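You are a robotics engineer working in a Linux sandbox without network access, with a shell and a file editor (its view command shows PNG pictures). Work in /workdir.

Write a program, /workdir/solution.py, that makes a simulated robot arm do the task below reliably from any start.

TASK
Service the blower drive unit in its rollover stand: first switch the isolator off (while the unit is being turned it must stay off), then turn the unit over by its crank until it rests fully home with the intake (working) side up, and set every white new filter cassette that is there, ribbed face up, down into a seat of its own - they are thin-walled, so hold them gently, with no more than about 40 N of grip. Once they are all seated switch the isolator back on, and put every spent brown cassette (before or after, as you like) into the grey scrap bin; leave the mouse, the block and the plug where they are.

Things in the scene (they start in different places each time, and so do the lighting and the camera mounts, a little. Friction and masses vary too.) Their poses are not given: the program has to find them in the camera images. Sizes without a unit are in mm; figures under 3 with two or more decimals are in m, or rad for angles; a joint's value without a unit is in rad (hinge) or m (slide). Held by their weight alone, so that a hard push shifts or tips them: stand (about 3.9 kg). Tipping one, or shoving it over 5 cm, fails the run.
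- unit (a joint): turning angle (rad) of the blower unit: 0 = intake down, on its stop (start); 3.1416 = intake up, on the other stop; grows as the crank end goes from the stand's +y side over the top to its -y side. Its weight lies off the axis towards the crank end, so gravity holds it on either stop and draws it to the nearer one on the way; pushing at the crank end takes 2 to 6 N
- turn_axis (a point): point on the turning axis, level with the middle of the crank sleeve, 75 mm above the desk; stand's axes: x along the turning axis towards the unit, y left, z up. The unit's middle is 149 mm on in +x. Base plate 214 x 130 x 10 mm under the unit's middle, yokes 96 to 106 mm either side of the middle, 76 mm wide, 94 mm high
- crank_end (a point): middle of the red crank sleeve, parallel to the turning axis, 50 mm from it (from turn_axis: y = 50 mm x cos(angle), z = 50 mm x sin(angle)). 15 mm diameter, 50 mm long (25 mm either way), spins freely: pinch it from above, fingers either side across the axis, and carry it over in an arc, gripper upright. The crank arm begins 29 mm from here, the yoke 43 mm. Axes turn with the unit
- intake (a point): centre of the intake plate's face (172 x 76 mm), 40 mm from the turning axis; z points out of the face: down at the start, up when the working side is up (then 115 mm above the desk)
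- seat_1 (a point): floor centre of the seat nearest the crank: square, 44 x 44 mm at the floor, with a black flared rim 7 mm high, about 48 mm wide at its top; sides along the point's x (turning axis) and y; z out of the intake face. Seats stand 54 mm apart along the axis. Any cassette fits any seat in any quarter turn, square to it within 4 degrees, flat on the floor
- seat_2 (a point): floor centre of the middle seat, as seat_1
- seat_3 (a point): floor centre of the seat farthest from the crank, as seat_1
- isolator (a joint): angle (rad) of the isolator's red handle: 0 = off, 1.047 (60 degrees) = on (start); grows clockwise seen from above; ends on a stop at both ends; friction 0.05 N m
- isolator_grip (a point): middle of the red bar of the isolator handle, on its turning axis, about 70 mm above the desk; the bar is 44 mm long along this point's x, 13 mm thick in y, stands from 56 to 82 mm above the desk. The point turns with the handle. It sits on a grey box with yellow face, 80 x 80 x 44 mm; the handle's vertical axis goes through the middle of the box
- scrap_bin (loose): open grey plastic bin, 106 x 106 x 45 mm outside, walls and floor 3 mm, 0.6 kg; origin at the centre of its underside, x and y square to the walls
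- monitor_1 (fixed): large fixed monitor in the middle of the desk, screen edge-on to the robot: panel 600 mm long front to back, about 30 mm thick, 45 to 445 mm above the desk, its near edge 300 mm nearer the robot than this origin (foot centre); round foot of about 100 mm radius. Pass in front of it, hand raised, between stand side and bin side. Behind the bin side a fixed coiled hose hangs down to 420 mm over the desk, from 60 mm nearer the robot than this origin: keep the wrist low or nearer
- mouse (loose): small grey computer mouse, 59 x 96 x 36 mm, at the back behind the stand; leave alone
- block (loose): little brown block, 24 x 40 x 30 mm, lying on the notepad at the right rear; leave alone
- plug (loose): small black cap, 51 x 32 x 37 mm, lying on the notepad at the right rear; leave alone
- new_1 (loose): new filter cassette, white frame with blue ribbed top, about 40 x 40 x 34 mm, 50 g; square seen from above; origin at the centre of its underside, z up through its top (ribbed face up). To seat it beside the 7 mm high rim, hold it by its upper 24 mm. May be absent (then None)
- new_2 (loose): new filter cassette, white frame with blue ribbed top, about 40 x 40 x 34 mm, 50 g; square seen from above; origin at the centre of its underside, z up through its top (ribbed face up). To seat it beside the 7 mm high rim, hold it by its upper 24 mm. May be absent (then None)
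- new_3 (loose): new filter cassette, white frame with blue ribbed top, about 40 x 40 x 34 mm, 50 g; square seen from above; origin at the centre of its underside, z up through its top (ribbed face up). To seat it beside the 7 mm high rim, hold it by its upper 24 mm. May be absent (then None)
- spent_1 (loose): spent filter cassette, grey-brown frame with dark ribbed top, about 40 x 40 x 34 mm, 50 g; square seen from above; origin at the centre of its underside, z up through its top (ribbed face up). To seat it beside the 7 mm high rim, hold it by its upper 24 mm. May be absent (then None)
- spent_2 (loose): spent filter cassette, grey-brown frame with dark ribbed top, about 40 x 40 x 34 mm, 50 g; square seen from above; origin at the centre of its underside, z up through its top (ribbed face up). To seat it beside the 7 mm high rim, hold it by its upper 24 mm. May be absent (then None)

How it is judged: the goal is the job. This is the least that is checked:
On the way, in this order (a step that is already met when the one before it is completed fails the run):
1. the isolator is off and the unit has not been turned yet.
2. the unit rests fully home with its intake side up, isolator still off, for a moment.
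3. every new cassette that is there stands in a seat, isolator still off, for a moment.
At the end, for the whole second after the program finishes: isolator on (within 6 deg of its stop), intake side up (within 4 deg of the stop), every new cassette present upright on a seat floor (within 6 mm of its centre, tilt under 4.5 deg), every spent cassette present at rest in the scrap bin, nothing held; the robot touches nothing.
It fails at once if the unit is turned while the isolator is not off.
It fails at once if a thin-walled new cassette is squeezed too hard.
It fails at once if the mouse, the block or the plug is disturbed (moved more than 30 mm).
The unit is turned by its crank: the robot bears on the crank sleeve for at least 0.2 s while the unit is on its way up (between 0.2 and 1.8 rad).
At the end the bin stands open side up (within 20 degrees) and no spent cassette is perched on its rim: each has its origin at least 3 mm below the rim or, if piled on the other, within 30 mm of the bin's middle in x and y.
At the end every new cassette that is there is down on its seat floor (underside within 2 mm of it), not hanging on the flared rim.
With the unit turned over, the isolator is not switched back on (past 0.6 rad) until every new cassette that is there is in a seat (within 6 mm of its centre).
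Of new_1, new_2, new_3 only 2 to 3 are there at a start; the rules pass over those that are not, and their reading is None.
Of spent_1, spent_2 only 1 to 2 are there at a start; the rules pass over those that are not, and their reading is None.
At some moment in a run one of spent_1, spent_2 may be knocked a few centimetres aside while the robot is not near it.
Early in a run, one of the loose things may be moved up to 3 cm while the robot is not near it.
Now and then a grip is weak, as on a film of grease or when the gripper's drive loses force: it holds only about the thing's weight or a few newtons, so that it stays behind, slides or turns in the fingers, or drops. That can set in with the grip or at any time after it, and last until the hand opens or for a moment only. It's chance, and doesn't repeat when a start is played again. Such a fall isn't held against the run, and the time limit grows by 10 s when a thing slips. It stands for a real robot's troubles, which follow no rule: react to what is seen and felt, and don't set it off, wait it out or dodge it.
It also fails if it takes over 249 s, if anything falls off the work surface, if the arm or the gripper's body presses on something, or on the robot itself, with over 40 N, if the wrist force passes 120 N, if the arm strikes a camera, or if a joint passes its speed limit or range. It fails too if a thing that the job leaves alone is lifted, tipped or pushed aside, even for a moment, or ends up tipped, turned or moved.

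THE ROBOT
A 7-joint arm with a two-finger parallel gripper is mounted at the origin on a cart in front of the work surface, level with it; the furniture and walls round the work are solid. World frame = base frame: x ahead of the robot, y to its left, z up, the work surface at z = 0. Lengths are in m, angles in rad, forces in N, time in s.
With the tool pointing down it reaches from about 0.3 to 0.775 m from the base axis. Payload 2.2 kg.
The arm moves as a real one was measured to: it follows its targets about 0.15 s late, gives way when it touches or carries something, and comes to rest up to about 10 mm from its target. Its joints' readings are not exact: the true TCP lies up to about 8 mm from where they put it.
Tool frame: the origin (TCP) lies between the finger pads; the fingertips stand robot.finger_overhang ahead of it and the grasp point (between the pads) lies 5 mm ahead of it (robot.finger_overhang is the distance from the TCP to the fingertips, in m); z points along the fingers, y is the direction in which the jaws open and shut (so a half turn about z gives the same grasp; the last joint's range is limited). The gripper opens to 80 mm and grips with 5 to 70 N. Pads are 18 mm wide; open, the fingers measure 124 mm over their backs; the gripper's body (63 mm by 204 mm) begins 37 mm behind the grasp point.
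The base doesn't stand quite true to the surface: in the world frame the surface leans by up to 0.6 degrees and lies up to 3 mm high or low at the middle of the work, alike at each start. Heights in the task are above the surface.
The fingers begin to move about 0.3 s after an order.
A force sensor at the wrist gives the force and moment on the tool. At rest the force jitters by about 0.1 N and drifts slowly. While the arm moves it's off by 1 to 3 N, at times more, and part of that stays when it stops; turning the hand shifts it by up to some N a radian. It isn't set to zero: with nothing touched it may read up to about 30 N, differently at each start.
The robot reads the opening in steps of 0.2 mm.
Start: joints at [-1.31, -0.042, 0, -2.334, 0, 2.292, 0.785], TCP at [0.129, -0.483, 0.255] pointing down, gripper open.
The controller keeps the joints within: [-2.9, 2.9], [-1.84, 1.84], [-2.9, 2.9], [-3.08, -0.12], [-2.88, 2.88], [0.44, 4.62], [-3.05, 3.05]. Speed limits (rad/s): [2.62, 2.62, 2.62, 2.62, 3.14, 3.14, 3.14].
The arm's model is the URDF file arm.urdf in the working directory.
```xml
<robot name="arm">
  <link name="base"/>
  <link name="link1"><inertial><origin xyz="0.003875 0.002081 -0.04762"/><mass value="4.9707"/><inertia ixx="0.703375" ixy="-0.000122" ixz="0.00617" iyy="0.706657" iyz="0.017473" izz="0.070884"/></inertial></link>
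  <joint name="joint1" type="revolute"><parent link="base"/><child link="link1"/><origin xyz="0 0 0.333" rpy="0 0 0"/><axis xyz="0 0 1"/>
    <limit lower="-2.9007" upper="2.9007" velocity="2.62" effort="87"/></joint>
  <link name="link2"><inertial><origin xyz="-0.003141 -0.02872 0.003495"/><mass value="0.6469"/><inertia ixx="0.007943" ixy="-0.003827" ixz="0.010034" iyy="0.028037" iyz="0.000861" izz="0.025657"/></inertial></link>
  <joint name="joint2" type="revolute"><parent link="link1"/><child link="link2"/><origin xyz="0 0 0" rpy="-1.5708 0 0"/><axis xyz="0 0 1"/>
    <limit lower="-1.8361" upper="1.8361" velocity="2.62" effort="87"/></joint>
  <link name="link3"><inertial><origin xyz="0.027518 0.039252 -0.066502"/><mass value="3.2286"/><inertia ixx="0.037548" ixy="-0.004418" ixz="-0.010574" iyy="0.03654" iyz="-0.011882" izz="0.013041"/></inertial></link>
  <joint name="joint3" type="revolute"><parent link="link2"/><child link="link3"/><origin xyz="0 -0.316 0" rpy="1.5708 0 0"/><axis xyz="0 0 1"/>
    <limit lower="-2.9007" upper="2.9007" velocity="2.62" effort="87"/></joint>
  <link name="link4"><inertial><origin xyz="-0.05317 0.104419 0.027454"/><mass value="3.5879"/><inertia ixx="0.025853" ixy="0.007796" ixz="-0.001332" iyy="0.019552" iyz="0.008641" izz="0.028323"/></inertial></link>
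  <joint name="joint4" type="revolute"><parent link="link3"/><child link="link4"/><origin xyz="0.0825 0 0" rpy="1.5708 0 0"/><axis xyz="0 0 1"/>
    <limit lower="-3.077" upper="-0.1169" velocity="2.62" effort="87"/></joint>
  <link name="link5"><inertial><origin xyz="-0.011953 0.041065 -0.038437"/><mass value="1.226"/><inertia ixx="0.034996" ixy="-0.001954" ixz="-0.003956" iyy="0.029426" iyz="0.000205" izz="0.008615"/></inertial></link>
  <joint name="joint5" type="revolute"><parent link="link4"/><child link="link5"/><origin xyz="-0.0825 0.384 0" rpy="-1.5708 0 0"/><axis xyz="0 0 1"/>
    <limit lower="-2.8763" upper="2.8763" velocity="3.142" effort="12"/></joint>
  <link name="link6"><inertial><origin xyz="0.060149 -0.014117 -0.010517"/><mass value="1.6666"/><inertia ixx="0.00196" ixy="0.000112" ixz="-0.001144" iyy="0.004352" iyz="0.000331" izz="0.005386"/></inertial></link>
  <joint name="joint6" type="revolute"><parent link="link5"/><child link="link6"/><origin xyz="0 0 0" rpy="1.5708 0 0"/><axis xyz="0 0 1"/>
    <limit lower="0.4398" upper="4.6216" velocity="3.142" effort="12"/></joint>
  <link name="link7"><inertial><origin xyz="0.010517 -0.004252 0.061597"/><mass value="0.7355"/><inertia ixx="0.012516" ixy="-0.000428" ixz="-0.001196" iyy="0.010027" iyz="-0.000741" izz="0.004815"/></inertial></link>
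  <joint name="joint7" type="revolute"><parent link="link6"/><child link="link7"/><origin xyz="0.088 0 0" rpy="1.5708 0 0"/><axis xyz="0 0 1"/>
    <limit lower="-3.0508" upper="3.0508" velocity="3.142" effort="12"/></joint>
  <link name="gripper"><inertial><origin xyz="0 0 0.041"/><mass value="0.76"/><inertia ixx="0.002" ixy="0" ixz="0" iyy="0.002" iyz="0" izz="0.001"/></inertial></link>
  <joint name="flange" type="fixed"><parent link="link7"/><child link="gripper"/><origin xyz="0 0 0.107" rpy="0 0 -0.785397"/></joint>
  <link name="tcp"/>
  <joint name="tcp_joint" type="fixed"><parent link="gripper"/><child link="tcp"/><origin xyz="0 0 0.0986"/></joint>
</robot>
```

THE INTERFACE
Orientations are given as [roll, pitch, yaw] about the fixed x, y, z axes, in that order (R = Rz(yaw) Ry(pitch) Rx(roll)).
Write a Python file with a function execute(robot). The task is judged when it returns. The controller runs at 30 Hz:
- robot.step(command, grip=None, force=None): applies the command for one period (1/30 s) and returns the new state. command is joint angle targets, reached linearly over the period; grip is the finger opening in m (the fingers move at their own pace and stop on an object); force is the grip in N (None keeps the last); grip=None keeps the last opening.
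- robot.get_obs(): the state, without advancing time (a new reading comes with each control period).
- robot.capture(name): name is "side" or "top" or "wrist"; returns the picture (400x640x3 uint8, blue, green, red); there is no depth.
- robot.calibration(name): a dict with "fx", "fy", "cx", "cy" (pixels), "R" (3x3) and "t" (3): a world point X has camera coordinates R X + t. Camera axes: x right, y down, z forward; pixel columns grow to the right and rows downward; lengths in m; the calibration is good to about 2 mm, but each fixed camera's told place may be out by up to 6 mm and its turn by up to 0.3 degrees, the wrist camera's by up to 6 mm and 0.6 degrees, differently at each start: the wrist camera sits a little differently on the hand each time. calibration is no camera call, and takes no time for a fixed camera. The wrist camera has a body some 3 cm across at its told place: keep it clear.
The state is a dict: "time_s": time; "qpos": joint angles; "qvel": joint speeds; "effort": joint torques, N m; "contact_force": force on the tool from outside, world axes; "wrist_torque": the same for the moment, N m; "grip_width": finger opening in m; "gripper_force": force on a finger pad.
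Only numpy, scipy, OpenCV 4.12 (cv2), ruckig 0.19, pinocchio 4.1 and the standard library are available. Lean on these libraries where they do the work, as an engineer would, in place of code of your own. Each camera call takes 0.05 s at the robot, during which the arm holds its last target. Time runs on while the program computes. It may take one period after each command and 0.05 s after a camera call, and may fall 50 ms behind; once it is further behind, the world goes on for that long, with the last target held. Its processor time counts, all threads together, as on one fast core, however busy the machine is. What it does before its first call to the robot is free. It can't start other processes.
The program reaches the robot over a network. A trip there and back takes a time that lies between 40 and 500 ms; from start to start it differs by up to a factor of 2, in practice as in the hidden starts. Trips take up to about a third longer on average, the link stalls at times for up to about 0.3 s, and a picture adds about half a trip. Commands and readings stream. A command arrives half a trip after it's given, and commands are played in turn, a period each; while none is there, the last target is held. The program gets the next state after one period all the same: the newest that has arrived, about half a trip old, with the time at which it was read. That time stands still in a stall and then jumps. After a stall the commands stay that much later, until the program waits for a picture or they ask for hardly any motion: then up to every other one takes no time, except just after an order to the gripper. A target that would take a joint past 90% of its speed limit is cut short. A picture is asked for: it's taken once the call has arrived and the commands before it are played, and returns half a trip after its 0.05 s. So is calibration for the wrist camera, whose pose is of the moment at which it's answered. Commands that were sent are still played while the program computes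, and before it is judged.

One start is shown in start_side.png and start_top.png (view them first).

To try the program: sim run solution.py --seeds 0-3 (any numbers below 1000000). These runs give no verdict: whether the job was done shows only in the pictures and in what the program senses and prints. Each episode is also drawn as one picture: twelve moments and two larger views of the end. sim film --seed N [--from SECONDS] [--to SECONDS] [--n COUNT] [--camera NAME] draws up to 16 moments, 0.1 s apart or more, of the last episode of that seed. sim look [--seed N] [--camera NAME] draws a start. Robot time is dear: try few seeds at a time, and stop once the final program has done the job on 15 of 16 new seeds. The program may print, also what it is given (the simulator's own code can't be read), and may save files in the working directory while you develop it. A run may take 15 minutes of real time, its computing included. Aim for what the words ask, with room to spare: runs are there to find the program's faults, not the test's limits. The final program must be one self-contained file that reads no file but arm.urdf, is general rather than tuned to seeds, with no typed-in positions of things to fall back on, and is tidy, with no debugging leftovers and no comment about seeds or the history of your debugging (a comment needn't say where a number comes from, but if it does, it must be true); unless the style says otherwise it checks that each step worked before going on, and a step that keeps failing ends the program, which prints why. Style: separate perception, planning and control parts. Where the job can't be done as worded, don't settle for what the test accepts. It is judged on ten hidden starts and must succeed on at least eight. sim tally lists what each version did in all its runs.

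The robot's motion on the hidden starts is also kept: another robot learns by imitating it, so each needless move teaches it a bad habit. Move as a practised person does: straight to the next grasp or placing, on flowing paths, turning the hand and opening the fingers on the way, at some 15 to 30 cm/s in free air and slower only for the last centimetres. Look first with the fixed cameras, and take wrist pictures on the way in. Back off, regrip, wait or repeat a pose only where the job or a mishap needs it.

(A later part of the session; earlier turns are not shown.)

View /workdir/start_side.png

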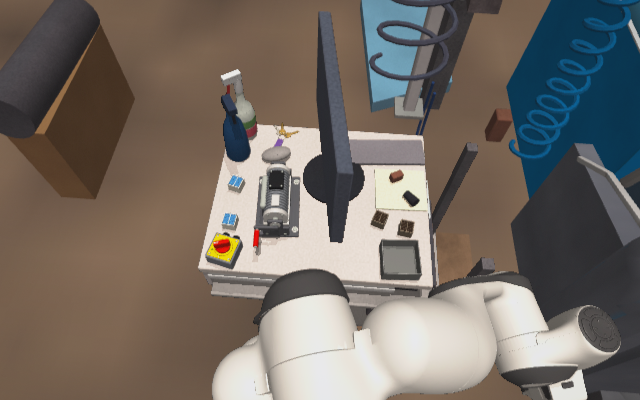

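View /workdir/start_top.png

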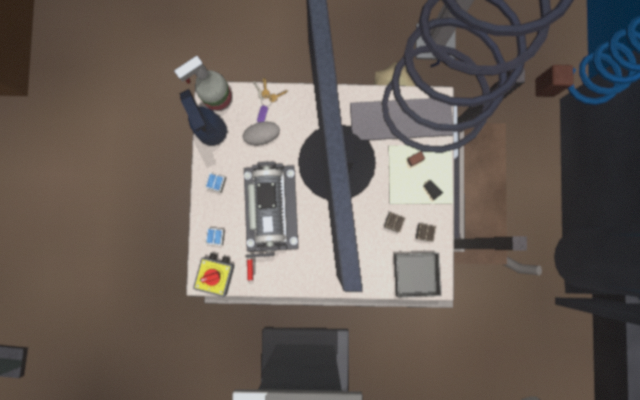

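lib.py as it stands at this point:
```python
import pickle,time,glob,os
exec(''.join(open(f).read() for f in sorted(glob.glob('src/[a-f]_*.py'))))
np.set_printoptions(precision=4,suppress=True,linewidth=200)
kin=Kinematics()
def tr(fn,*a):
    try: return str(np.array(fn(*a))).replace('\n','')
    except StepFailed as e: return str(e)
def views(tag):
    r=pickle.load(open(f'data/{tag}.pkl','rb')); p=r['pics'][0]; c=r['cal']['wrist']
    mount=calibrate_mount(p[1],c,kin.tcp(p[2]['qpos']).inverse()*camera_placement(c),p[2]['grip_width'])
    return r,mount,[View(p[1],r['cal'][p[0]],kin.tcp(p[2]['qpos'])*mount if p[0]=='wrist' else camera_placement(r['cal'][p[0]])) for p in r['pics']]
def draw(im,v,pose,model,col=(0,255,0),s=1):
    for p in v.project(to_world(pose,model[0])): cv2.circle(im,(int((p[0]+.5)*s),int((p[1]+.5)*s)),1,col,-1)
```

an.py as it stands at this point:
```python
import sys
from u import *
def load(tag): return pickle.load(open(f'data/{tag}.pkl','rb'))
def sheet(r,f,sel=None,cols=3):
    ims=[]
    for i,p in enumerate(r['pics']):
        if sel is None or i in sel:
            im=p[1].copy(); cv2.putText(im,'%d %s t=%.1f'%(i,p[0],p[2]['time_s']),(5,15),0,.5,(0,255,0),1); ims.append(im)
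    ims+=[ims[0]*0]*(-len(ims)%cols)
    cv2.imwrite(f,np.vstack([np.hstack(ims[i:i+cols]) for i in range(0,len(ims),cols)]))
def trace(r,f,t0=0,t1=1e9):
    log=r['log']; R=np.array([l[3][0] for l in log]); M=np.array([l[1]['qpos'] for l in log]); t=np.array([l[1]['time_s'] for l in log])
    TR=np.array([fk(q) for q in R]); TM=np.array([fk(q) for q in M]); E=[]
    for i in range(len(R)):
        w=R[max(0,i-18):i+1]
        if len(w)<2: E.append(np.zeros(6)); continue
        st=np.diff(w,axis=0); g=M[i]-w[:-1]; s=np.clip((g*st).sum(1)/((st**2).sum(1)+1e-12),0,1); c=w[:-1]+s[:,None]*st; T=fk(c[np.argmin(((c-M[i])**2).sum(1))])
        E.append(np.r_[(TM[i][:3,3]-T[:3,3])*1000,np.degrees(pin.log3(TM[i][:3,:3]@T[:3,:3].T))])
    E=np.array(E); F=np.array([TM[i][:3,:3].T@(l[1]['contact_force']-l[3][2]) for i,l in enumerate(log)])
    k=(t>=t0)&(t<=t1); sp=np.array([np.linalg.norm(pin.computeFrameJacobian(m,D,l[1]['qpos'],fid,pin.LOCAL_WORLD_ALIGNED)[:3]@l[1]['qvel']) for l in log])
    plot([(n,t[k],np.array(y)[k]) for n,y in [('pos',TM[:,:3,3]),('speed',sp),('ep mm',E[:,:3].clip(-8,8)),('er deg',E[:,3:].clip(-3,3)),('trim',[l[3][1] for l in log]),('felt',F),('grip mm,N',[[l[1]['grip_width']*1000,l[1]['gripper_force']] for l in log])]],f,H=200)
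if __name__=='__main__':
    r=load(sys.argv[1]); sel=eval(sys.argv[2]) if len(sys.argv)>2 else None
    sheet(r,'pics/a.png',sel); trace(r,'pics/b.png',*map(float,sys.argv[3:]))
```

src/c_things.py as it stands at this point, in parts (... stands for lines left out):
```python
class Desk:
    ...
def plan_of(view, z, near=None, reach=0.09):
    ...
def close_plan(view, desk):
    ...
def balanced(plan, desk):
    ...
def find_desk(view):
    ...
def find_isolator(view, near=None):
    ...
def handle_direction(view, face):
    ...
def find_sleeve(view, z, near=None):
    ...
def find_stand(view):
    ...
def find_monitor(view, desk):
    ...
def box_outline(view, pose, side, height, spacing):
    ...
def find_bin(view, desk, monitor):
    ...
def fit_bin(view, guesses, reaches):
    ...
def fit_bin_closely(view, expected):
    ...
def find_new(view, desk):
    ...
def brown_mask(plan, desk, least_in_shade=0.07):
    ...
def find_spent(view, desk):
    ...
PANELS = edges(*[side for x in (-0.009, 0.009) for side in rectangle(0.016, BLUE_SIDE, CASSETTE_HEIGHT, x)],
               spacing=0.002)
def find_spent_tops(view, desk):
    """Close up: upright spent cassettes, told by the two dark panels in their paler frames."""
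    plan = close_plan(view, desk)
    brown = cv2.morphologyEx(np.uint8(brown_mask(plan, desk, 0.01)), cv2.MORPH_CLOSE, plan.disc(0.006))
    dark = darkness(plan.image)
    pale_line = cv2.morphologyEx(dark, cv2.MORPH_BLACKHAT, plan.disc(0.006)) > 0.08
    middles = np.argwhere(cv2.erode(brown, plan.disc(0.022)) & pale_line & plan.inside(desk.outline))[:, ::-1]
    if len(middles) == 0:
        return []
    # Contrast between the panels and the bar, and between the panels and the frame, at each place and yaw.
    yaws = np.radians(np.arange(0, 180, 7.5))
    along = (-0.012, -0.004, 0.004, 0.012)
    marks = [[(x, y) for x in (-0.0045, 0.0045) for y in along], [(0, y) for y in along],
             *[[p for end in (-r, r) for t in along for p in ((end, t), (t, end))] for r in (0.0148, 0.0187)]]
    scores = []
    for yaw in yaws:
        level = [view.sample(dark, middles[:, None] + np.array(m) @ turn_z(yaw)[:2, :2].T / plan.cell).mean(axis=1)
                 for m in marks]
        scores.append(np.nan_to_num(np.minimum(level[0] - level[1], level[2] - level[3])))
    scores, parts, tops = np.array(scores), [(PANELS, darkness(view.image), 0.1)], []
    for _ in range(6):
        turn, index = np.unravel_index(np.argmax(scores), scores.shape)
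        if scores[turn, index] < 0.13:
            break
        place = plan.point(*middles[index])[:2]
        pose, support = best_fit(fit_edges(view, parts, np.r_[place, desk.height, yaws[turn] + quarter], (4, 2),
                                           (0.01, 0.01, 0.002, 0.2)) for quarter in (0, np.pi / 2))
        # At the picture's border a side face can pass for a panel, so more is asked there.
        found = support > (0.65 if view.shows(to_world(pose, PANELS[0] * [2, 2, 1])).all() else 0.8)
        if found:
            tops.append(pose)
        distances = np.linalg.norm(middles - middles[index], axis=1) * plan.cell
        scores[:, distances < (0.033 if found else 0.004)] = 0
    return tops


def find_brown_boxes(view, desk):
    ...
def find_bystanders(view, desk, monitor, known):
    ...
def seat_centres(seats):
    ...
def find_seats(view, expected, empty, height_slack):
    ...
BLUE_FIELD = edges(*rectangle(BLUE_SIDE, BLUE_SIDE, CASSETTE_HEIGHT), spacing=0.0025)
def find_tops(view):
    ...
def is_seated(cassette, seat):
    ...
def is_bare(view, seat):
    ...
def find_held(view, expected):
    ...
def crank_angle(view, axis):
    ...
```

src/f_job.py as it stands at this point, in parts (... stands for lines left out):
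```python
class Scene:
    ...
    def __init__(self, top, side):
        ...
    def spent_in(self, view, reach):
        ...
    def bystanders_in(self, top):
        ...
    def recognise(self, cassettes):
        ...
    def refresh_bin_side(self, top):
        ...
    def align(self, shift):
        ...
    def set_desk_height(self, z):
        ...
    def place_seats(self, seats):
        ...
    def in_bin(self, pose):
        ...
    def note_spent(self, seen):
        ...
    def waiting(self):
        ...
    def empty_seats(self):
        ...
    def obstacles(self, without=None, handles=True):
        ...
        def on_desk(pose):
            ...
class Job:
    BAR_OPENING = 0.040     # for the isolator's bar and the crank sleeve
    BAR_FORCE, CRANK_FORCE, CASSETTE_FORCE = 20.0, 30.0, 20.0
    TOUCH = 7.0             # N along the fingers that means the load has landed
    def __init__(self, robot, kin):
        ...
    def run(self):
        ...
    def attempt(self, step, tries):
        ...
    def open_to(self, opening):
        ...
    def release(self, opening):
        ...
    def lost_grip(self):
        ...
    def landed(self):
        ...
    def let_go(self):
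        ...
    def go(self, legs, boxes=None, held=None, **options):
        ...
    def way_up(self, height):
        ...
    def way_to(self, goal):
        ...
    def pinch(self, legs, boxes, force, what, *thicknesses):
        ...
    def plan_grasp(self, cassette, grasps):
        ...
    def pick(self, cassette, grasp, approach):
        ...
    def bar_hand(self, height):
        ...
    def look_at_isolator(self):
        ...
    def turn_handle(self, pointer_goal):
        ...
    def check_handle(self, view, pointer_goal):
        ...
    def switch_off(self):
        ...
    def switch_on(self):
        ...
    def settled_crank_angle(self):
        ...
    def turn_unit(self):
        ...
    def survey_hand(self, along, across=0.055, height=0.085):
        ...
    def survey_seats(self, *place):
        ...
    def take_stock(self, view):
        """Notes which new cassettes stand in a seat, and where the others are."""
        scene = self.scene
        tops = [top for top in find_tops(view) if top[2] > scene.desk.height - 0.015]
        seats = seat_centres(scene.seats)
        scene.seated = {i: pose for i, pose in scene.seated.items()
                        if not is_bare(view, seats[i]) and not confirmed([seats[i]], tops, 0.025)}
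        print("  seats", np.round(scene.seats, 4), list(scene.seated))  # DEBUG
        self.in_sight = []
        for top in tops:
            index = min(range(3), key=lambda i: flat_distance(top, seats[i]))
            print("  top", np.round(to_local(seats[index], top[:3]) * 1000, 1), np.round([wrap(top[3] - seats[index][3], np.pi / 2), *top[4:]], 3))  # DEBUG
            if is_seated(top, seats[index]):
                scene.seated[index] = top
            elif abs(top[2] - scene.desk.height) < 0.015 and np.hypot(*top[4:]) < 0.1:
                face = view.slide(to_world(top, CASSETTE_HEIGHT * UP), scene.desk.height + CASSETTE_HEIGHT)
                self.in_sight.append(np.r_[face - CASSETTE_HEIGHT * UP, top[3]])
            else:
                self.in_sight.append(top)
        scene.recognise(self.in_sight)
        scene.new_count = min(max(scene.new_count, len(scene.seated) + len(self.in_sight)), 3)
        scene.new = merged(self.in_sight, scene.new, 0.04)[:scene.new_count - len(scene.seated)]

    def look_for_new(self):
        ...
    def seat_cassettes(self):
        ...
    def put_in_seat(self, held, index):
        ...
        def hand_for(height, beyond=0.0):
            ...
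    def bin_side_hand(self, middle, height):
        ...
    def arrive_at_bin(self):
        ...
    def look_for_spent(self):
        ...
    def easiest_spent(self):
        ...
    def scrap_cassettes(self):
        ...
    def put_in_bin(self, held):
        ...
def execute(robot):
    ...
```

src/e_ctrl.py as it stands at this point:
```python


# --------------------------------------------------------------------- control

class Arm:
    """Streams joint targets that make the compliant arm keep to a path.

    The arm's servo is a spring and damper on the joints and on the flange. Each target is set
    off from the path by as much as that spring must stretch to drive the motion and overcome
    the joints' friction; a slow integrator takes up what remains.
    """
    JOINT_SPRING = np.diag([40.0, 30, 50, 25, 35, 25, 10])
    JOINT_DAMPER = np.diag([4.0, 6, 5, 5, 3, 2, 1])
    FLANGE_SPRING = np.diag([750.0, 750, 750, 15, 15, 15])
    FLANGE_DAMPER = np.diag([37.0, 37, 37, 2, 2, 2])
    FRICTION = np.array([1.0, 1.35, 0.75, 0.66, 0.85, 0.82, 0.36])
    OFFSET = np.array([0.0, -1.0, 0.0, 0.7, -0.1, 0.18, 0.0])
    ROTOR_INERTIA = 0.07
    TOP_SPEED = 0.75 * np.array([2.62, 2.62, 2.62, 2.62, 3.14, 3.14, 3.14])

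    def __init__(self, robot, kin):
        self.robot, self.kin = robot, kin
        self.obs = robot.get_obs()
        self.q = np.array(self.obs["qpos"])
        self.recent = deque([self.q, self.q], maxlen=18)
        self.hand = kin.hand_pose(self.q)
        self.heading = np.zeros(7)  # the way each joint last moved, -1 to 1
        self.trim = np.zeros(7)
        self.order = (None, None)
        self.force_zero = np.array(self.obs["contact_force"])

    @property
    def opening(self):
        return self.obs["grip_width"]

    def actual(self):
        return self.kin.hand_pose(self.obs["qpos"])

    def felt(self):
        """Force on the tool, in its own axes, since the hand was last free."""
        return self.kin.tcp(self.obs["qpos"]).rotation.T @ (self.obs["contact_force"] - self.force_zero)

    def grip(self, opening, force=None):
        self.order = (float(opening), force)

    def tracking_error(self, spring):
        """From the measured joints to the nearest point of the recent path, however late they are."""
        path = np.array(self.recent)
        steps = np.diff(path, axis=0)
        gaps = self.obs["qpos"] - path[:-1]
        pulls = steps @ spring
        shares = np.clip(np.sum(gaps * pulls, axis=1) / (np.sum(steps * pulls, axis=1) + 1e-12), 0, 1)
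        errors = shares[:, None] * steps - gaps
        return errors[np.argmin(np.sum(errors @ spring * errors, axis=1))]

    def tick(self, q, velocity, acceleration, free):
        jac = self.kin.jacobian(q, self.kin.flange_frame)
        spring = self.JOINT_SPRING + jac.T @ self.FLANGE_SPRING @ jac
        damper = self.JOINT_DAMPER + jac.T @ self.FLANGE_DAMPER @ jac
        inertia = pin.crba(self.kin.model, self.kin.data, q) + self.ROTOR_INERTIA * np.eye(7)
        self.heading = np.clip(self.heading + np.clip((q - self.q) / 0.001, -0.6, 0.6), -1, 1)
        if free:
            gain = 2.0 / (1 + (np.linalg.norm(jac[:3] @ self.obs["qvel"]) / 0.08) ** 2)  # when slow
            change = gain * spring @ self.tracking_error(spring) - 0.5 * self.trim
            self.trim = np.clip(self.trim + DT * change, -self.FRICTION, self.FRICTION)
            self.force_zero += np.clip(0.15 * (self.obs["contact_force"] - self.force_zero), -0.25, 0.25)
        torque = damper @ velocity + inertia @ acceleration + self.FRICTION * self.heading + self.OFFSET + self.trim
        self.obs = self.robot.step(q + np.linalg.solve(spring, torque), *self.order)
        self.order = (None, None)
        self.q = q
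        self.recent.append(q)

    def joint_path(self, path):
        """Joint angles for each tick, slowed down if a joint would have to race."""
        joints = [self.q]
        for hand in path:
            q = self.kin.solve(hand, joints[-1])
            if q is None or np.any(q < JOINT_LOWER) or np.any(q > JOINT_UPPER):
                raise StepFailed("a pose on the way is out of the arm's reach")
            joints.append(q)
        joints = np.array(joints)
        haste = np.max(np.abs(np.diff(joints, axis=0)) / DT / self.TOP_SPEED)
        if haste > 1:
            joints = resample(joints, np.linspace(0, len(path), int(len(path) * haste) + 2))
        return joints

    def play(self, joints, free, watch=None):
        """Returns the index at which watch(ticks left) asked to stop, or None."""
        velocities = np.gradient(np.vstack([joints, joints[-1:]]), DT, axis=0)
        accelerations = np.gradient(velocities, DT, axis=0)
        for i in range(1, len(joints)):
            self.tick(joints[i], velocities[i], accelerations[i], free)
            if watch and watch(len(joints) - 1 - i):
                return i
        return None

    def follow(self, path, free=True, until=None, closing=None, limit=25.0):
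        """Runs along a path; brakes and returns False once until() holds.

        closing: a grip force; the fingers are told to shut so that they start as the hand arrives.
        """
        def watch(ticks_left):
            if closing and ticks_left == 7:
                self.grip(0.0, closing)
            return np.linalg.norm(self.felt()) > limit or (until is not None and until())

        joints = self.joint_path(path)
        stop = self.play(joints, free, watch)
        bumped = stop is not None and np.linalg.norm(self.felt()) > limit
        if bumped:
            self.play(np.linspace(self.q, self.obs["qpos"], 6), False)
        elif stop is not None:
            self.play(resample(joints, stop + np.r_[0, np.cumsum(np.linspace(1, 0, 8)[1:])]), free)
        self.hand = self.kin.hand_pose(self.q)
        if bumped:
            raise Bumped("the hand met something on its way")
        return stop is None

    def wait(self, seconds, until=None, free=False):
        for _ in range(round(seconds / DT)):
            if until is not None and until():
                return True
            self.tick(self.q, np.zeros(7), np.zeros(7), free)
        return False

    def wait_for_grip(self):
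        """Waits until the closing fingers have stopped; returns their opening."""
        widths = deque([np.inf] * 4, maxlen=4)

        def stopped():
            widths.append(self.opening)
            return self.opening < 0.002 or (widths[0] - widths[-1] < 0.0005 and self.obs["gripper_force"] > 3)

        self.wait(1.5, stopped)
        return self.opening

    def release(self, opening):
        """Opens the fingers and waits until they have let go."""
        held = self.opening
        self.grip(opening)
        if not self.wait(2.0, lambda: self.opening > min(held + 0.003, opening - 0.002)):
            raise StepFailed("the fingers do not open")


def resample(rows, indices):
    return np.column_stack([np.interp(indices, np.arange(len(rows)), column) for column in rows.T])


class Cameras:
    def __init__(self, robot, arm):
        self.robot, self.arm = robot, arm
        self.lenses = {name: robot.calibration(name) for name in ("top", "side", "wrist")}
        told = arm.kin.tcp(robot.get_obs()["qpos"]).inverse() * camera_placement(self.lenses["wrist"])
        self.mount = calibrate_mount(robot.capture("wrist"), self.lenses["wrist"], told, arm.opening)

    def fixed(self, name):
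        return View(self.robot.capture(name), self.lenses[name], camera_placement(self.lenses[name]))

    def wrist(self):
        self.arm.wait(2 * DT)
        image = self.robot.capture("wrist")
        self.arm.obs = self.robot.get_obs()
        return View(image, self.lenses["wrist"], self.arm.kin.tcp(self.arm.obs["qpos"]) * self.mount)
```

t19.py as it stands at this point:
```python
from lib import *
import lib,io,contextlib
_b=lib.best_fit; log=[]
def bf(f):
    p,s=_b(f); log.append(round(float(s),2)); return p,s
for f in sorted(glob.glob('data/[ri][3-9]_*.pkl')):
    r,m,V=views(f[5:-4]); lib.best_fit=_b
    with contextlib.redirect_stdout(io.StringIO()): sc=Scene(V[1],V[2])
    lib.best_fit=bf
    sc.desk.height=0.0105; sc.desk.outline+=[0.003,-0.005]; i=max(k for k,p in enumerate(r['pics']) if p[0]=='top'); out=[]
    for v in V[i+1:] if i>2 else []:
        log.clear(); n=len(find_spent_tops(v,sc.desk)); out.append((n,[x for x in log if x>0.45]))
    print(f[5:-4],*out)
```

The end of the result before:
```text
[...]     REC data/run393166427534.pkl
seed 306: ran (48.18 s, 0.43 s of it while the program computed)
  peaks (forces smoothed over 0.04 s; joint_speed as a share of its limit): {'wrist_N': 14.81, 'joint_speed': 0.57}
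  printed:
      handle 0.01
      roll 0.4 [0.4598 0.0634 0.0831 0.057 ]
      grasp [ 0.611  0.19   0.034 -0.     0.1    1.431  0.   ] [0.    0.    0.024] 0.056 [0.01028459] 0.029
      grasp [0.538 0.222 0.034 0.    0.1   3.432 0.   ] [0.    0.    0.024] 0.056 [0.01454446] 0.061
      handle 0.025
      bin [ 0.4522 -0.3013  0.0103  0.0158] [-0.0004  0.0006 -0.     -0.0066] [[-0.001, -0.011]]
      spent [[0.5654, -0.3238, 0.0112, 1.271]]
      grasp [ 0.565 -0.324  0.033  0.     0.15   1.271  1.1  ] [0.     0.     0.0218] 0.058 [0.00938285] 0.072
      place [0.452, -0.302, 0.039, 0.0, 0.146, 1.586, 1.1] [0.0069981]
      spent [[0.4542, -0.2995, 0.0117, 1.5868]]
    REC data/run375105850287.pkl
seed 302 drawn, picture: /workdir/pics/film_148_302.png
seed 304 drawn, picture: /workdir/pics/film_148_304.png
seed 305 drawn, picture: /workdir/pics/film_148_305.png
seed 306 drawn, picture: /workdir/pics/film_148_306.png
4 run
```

```bash
cd /workdir && sed -n '/seed 304: /,/handle 0.024/p' out_r8.txt; python an.py r8_304 "range(7,10)"; cp pics/a.png pics/c.png; python an.py r8_304 "range(10,13)"; cp pics/a.png pics/d.png; python an.py r8_305 "range(14,17)" 48 58; python -c "
import cv2,numpy as np; cv2.imwrite('pics/a.png',np.vstack([cv2.imread(f'pics/{k}.png') for k in 'cda']))"
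```

View /workdir/pics/a.png

View /workdir/pics/b.png

```text
seed 304: ran (55.58 s, 0.47 s of it while the program computed)
  peaks (forces smoothed over 0.04 s; joint_speed as a share of its limit): {'wrist_N': 15.65, 'joint_speed': 0.55}
  printed:
      binscore 0.4
      handle 0.011
      roll 0.2 [0.4595 0.075  0.0832 0.0168]
      seats [0.6068 0.0724 0.1255 0.0296] []
      top [  18.5  132.8 -115.7] [-0.115 -0.015  0.007]
      top [  -2.3  139.4 -116.5] [-0.248 -0.016 -0.003]
      grasp [0.676 0.221 0.035 0.1   0.    3.056 0.   ] [0.0012 0.0139 0.0245] 0.08 [0.00804453] 0.024
      held [-1.7  0.2  0.6 11.5 -1.5 10.2]
      seats [-0.6  1.2 -1.2  7.3]
      short [-0.   0.   0.3 -0.6 -1.1 -0.4  0.8] [ 0.1 -0.  -0.4]
      seats [0.6063 0.0735 0.1255 0.0369] []
      top [ 1.4 -1.9 -1. ] [-0.006 -0.006 -0.009]
      top [  -1.4  138.6 -117.3] [-0.254 -0.005 -0.002]
      grasp [0.602 0.225 0.034 0.    0.1   2.924 0.   ] [0.003  0.0137 0.024 ] 0.08 [0.00511656] 0.064
      held [-1.9 -0.1 -1.2  5.3 -2.7 12.2]
      seats [ 0.5 -0.1 -2.3  0.5]
      short [ 0.3 -0.6  1.1 -0.8 -1.7 -0.3 -0.6] [ 0.3 -0.2 -1.8]
      seats [0.6068 0.0735 0.1255 0.0374] []
      top [ 1.8 -1.3 -0.3] [-0.006 -0.005 -0.01 ]
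    31.8 s, seat_cassettes: the cassette does not stand in its seat
      seats [0.6068 0.0735 0.1255 0.0374] [0]
      top [ 1.  -1.9 -0.2] [-0.008 -0.006 -0.002]
      handle 0.024
```

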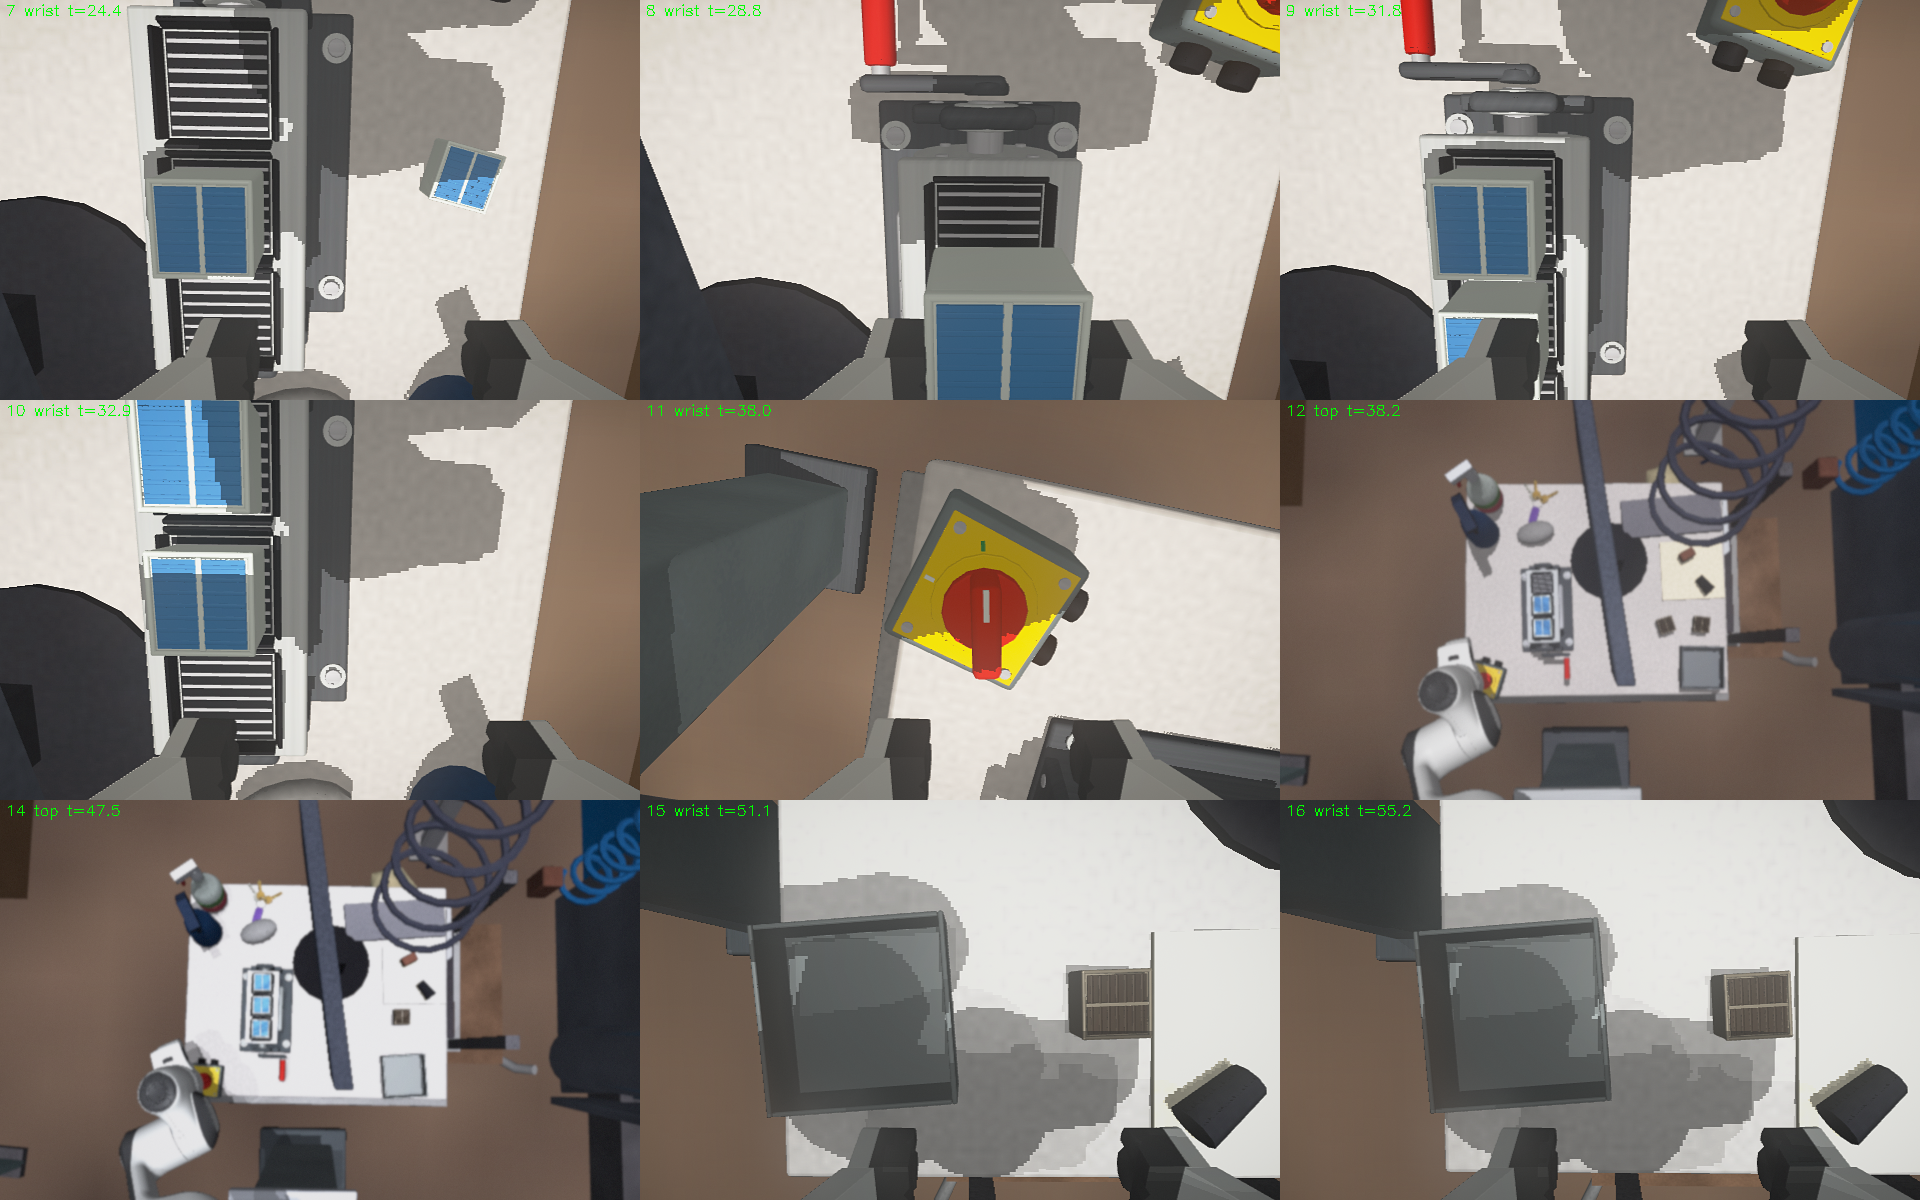

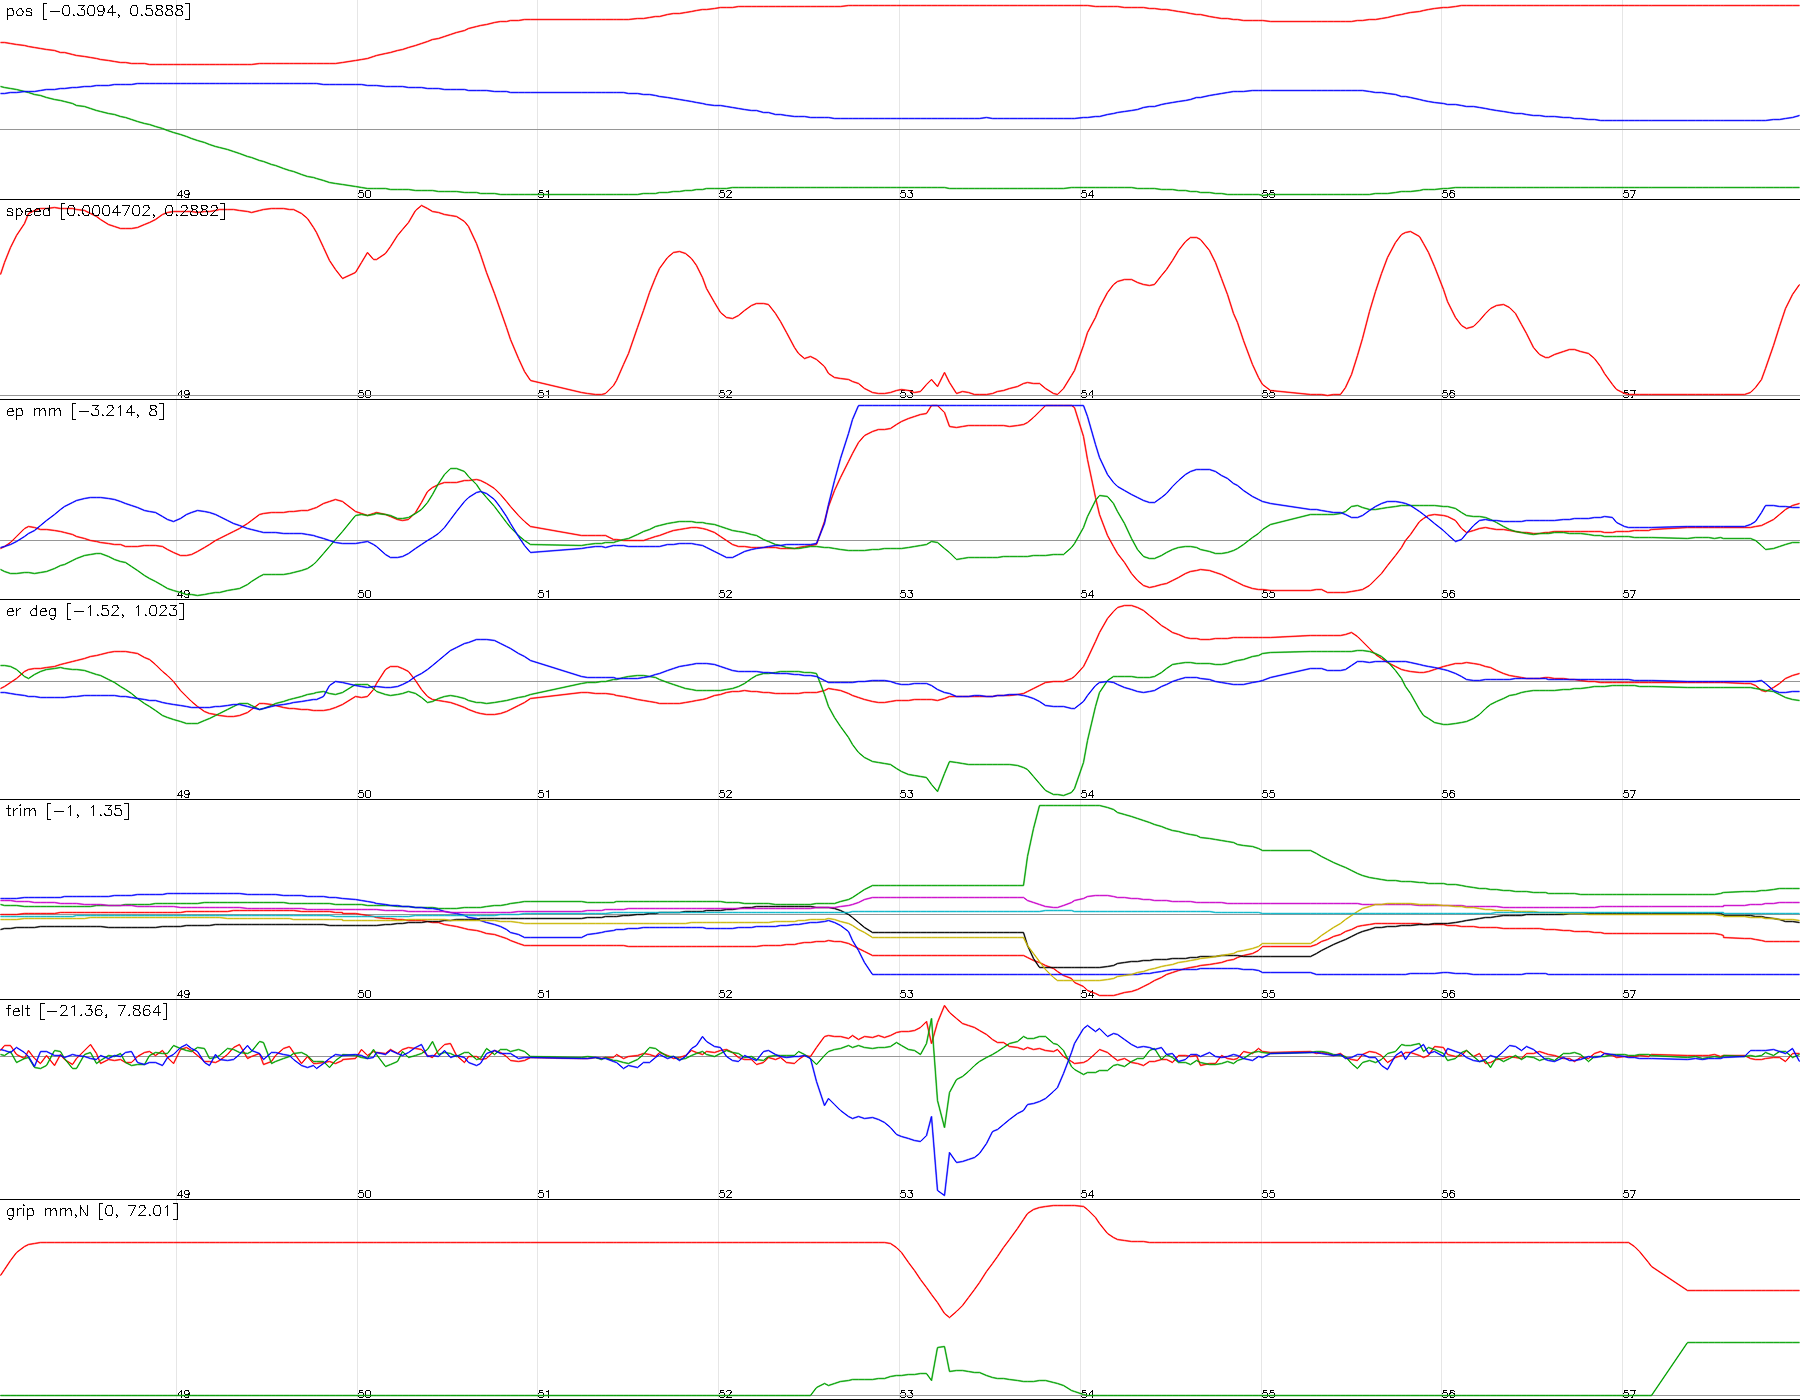

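```bash
cd /workdir && python - <<'E'
def sub(f,a,b):
    s=open(f).read(); assert s.count(a)==1,(f,a,s.count(a)); open(f,'w').write(s.replace(a,b))
def between(f,a,b,new):
    s=open(f).read(); i=s.index(a); j=s.index(b,i); open(f,'w').write(s[:i]+new+s[j:])
f='src/c_things.py'
between(f,'    # Contrast between the panels and the bar','    scores, parts, tops =','''    # At each place and yaw, the panels must be darker than the bar and than each side of the frame.
    yaws = np.radians(np.arange(0, 180, 7.5))
    along = np.array([-0.012, -0.006, 0.006, 0.012])

    def line(x):
        return np.c_[np.full(4, x), along]

    pairs = [(line(x), line(0.0)) for x in (-0.0045, 0.0045)]
    pairs += [(line(end * 0.0148)[:, ::order], line(end * 0.0187)[:, ::order]) for end in (-1, 1) for order in (1, -1)]
    scores = []
    for yaw in yaws:
        marks = np.reshape(pairs, (-1, 2)) @ turn_z(yaw)[:2, :2].T / plan.cell
        levels = view.sample(dark, middles[:, None] + marks).reshape(-1, len(pairs), 2, 4).mean(axis=3)
        contrasts = np.nan_to_num(levels[..., 0] - levels[..., 1])
        scores.append(0.75 * contrasts.min(axis=1) + 0.25 * contrasts.mean(axis=1))
''')
sub(f,'''        pose, support = best_fit(fit_edges(view, parts, np.r_[place, desk.height, yaws[turn] + quarter], (4, 2),
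                                           (0.01, 0.01, 0.002, 0.2)) for quarter in (0, np.pi / 2))
''','''        pose, (support,) = fit_edges(view, parts, np.r_[place, desk.height, yaws[turn]], (3, 2),
                                     (0.01, 0.01, 0.0005, 0.2))
        LOG.append((round(float(scores[turn, index]), 2), round(float(support), 2)))  # TEST
''')
sub(f,'if scores[turn, index] < 0.13:','if scores[turn, index] < 0.06:')
f='src/f_job.py'
sub(f,'''        scene.seated = {i: pose for i, pose in scene.seated.items()
                        if not is_bare(view, seats[i]) and''','''        past_fingers = view.above(self.arm.pad_corner()[None])
        scene.seated = {i: pose for i, pose in scene.seated.items()
                        if not is_bare(past_fingers, seats[i]) and''')
sub('src/e_ctrl.py','''    def felt(self):''','''    def pad_corner(self):
        return self.kin.tcp(self.obs["qpos"]).act(PAD_CORNER)

    def felt(self):''')
E
cat > t19.py <<'E'
from lib import *
import lib,io,contextlib
lib.LOG=log=[]
for f in sorted(glob.glob('data/[ri][3-9]_*.pkl')):
    r,m,V=views(f[5:-4])
    with contextlib.redirect_stdout(io.StringIO()): sc=Scene(V[1],V[2])
    sc.desk.height=0.0105; sc.desk.outline+=[0.003,-0.005]; i=max(k for k,p in enumerate(r['pics']) if p[0]=='top'); print(f[5:-4])
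    for v in V[i+1:] if i>2 else []:
        log.clear(); t=time.time(); T=find_spent_tops(v,sc.desk); print('    ',[np.round(1000*p[:3]).astype(int).tolist() for p in T],log,round(time.time()-t,2))
E
python t19.py
```

```text
i3_17
     [[538, -287, 10]] [(0.39, 0.84)] 0.01
     [] [] 0.01
     [] [] 0.01
     [] [] 0.01
     [] [] 0.01
     [] [] 0.01
i3_18
     [[602, -332, 11]] [(0.48, 0.95)] 0.01
     [] [] 0.01
     [] [] 0.01
r3_1
     [[576, -231, 10], [537, -268, 10]] [(0.31, 0.9), (0.26, 0.98)] 0.02
     [[535, -268, 10], [455, -270, 11]] [(0.33, 0.88), (0.3, 0.88)] 0.02
     [[456, -271, 10], [536, -269, 10]] [(0.39, 0.96), (0.29, 0.94)] 0.02
     [[450, -314, 10], [455, -270, 11]] [(0.32, 1.0), (0.24, 0.83)] 0.02
r3_3
     [[575, -224, 11], [537, -267, 11]] [(0.41, 0.95), (0.25, 0.83)] 0.02
     [[464, -307, 11], [535, -268, 11]] [(0.36, 1.0), (0.3, 0.88)] 0.02
     [[464, -307, 11], [423, -308, 10]] [(0.32, 0.95), (0.29, 1.0)] 0.02
r3_5
     [[596, -328, 10]] [(0.48, 0.92), (0.07, 0.42), (0.07, 0.34), (0.06, 0.34), (0.06, 0.34), (0.06, 0.34)] 0.04
     [[444, -318, 10]] [(0.31, 0.99), (0.09, 0.12), (0.08, 0.15), (0.07, 0.16), (0.07, 0.14)] 0.03
r4_5
     [[596, -328, 10]] [(0.49, 0.93), (0.08, 0.41), (0.07, 0.42), (0.07, 0.13), (0.07, 0.34), (0.06, 0.34)] 0.04
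     [[443, -313, 11]] [(0.41, 1.0), (0.11, 0.17), (0.08, 0.21), (0.06, 0.42)] 0.03
r4_6
     [[561, -157, 11], [573, -314, 11]] [(0.46, 0.91), (0.45, 0.94)] 0.02
     [] [] 0.01
     [[441, -331, 11]] [(0.47, 0.98)] 0.01
     [[441, -331, 11], [561, -158, 10]] [(0.51, 1.0), (0.42, 0.96)] 0.02
     [] [(0.09, 0.37), (0.09, 0.29), (0.06, 0.26)] 0.02
r4_7
     [[523, -351, 10], [557, -242, 11]] [(0.42, 1.0), (0.41, 0.92)] 0.02
     [[559, -240, 10], [480, -283, 11]] [(0.46, 1.0), (0.35, 0.85)] 0.02
     [[432, -280, 11], [479, -283, 11]] [(0.45, 1.0), (0.34, 0.98)] 0.02
r4_8
     [[592, -276, 10]] [(0.44, 0.89), (0.09, 0.42), (0.07, 0.34), (0.07, 0.34), (0.06, 0.33), (0.06, 0.48)] 0.04
     [[447, -310, 11]] [(0.5, 1.0), (0.08, 0.2)] 0.02
r5_10
     [[561, -240, 11]] [(0.42, 0.95)] 0.01
     [[458, -289, 11]] [(0.42, 1.0)] 0.01
r5_11
r5_12
     [[608, -211, 11], [557, -315, 10]] [(0.47, 0.93), (0.44, 1.0)] 0.02
     [[610, -210, 10]] [(0.39, 0.99)] 0.01
     [[449, -334, 11], [452, -288, 10]] [(0.47, 1.0), (0.38, 0.93)] 0.02
r5_9
     [[519, -277, 10]] [(0.27, 0.87)] 0.01
     [[444, -292, 11]] [(0.26, 0.89)] 0.01
r6_11
     [[548, -318, 10], [610, -208, 10]] [(0.58, 1.0), (0.55, 0.86)] 0.02
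     [[548, -318, 10], [452, -315, 10]] [(0.57, 1.0), (0.21, 0.95)] 0.02
     [[448, -269, 11], [452, -315, 11]] [(0.63, 1.0), (0.62, 1.0)] 0.02
r6_13
     [[556, -318, 10], [548, -239, 11]] [(0.32, 1.0), (0.28, 0.86)] 0.02
     [[548, -240, 10], [481, -288, 11]] [(0.35, 1.0), (0.24, 0.87)] 0.02
     [[435, -295, 11], [480, -288, 11]] [(0.38, 1.0), (0.37, 1.0)] 0.02
r6_14
     [[525, -203, 10], [547, -325, 10]] [(0.24, 1.0), (0.19, 1.0)] 0.02
     [[549, -323, 10]] [(0.23, 0.95), (0.07, 0.19)] 0.02
     [[547, -325, 10], [459, -318, 11]] [(0.24, 1.0), (0.12, 0.26), (0.07, 0.75)] 0.02
     [[458, -269, 11], [454, -317, 11]] [(0.34, 1.0), (0.33, 0.91)] 0.02
r6_15
     [[591, -244, 11], [573, -318, 10]] [(0.38, 0.94), (0.29, 0.94)] 0.02
     [[454, -313, 11], [574, -318, 10]] [(0.36, 0.94), (0.28, 1.0)] 0.02
     [[454, -312, 11], [454, -270, 10]] [(0.35, 0.95), (0.3, 1.0)] 0.02
r6_177
     [[553, -232, 10], [602, -355, 10]] [(0.34, 1.0), (0.32, 0.86)] 0.02
     [[451, -320, 11], [602, -355, 10]] [(0.42, 1.0), (0.34, 0.99)] 0.02
     [[455, -275, 10], [451, -320, 11]] [(0.46, 0.98), (0.29, 0.99)] 0.02
r7_302
     [[598, -230, 11], [567, -322, 10]] [(0.44, 0.87), (0.36, 0.95), (0.09, 0.18), (0.07, 0.42), (0.06, 0.33), (0.06, 0.34)] 0.04
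     [[452, -331, 10]] [(0.35, 1.0), (0.22, 0.41), (0.2, 0.28), (0.18, 0.59), (0.11, 0.26), (0.08, 0.24)] 0.04
     [[595, -232, 11], [453, -332, 11]] [(0.41, 0.93), (0.32, 1.0), (0.11, 0.62), (0.08, 0.53), (0.08, 0.52), (0.08, 0.5)] 0.04
     [] [(0.11, 0.2), (0.1, 0.56), (0.1, 0.23), (0.1, 0.18), (0.09, 0.14), (0.09, 0.49)] 0.04
     [] [(0.17, 0.4), (0.17, 0.42), (0.11, 0.31), (0.11, 0.19), (0.09, 0.33), (0.09, 0.51)] 0.04
     [] [(0.12, 0.53), (0.1, 0.42), (0.1, 0.42), (0.08, 0.34), (0.08, 0.35), (0.08, 0.49)] 0.04
r8_302
     [[598, -230, 11], [567, -323, 10]] [(0.44, 0.85), (0.36, 0.97), (0.08, 0.15), (0.07, 0.42), (0.06, 0.33), (0.06, 0.34)] 0.04
     [[600, -230, 10]] [(0.38, 0.73), (0.32, 0.69), (0.27, 0.86), (0.22, 0.39), (0.13, 0.51), (0.12, 0.22)] 0.04
     [[452, -330, 11], [452, -281, 10]] [(0.44, 1.0), (0.35, 0.93)] 0.03
r8_304
     [[559, -234, 10], [560, -323, 10]] [(0.34, 0.94), (0.31, 0.93)] 0.02
     [[561, -234, 10], [456, -345, 11]] [(0.23, 0.93), (0.2, 0.88)] 0.02
     [[455, -344, 11], [456, -299, 11]] [(0.44, 1.0), (0.39, 0.97)] 0.02
r8_305
     [[591, -274, 11]] [(0.26, 0.87)] 0.01
     [[588, -274, 11]] [(0.22, 0.87)] 0.01
     [[445, -280, 11]] [(0.21, 0.88)] 0.01
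r8_306
     [[564, -323, 11]] [(0.39, 0.92)] 0.01
     [[454, -300, 11]] [(0.49, 1.0)] 0.01
```

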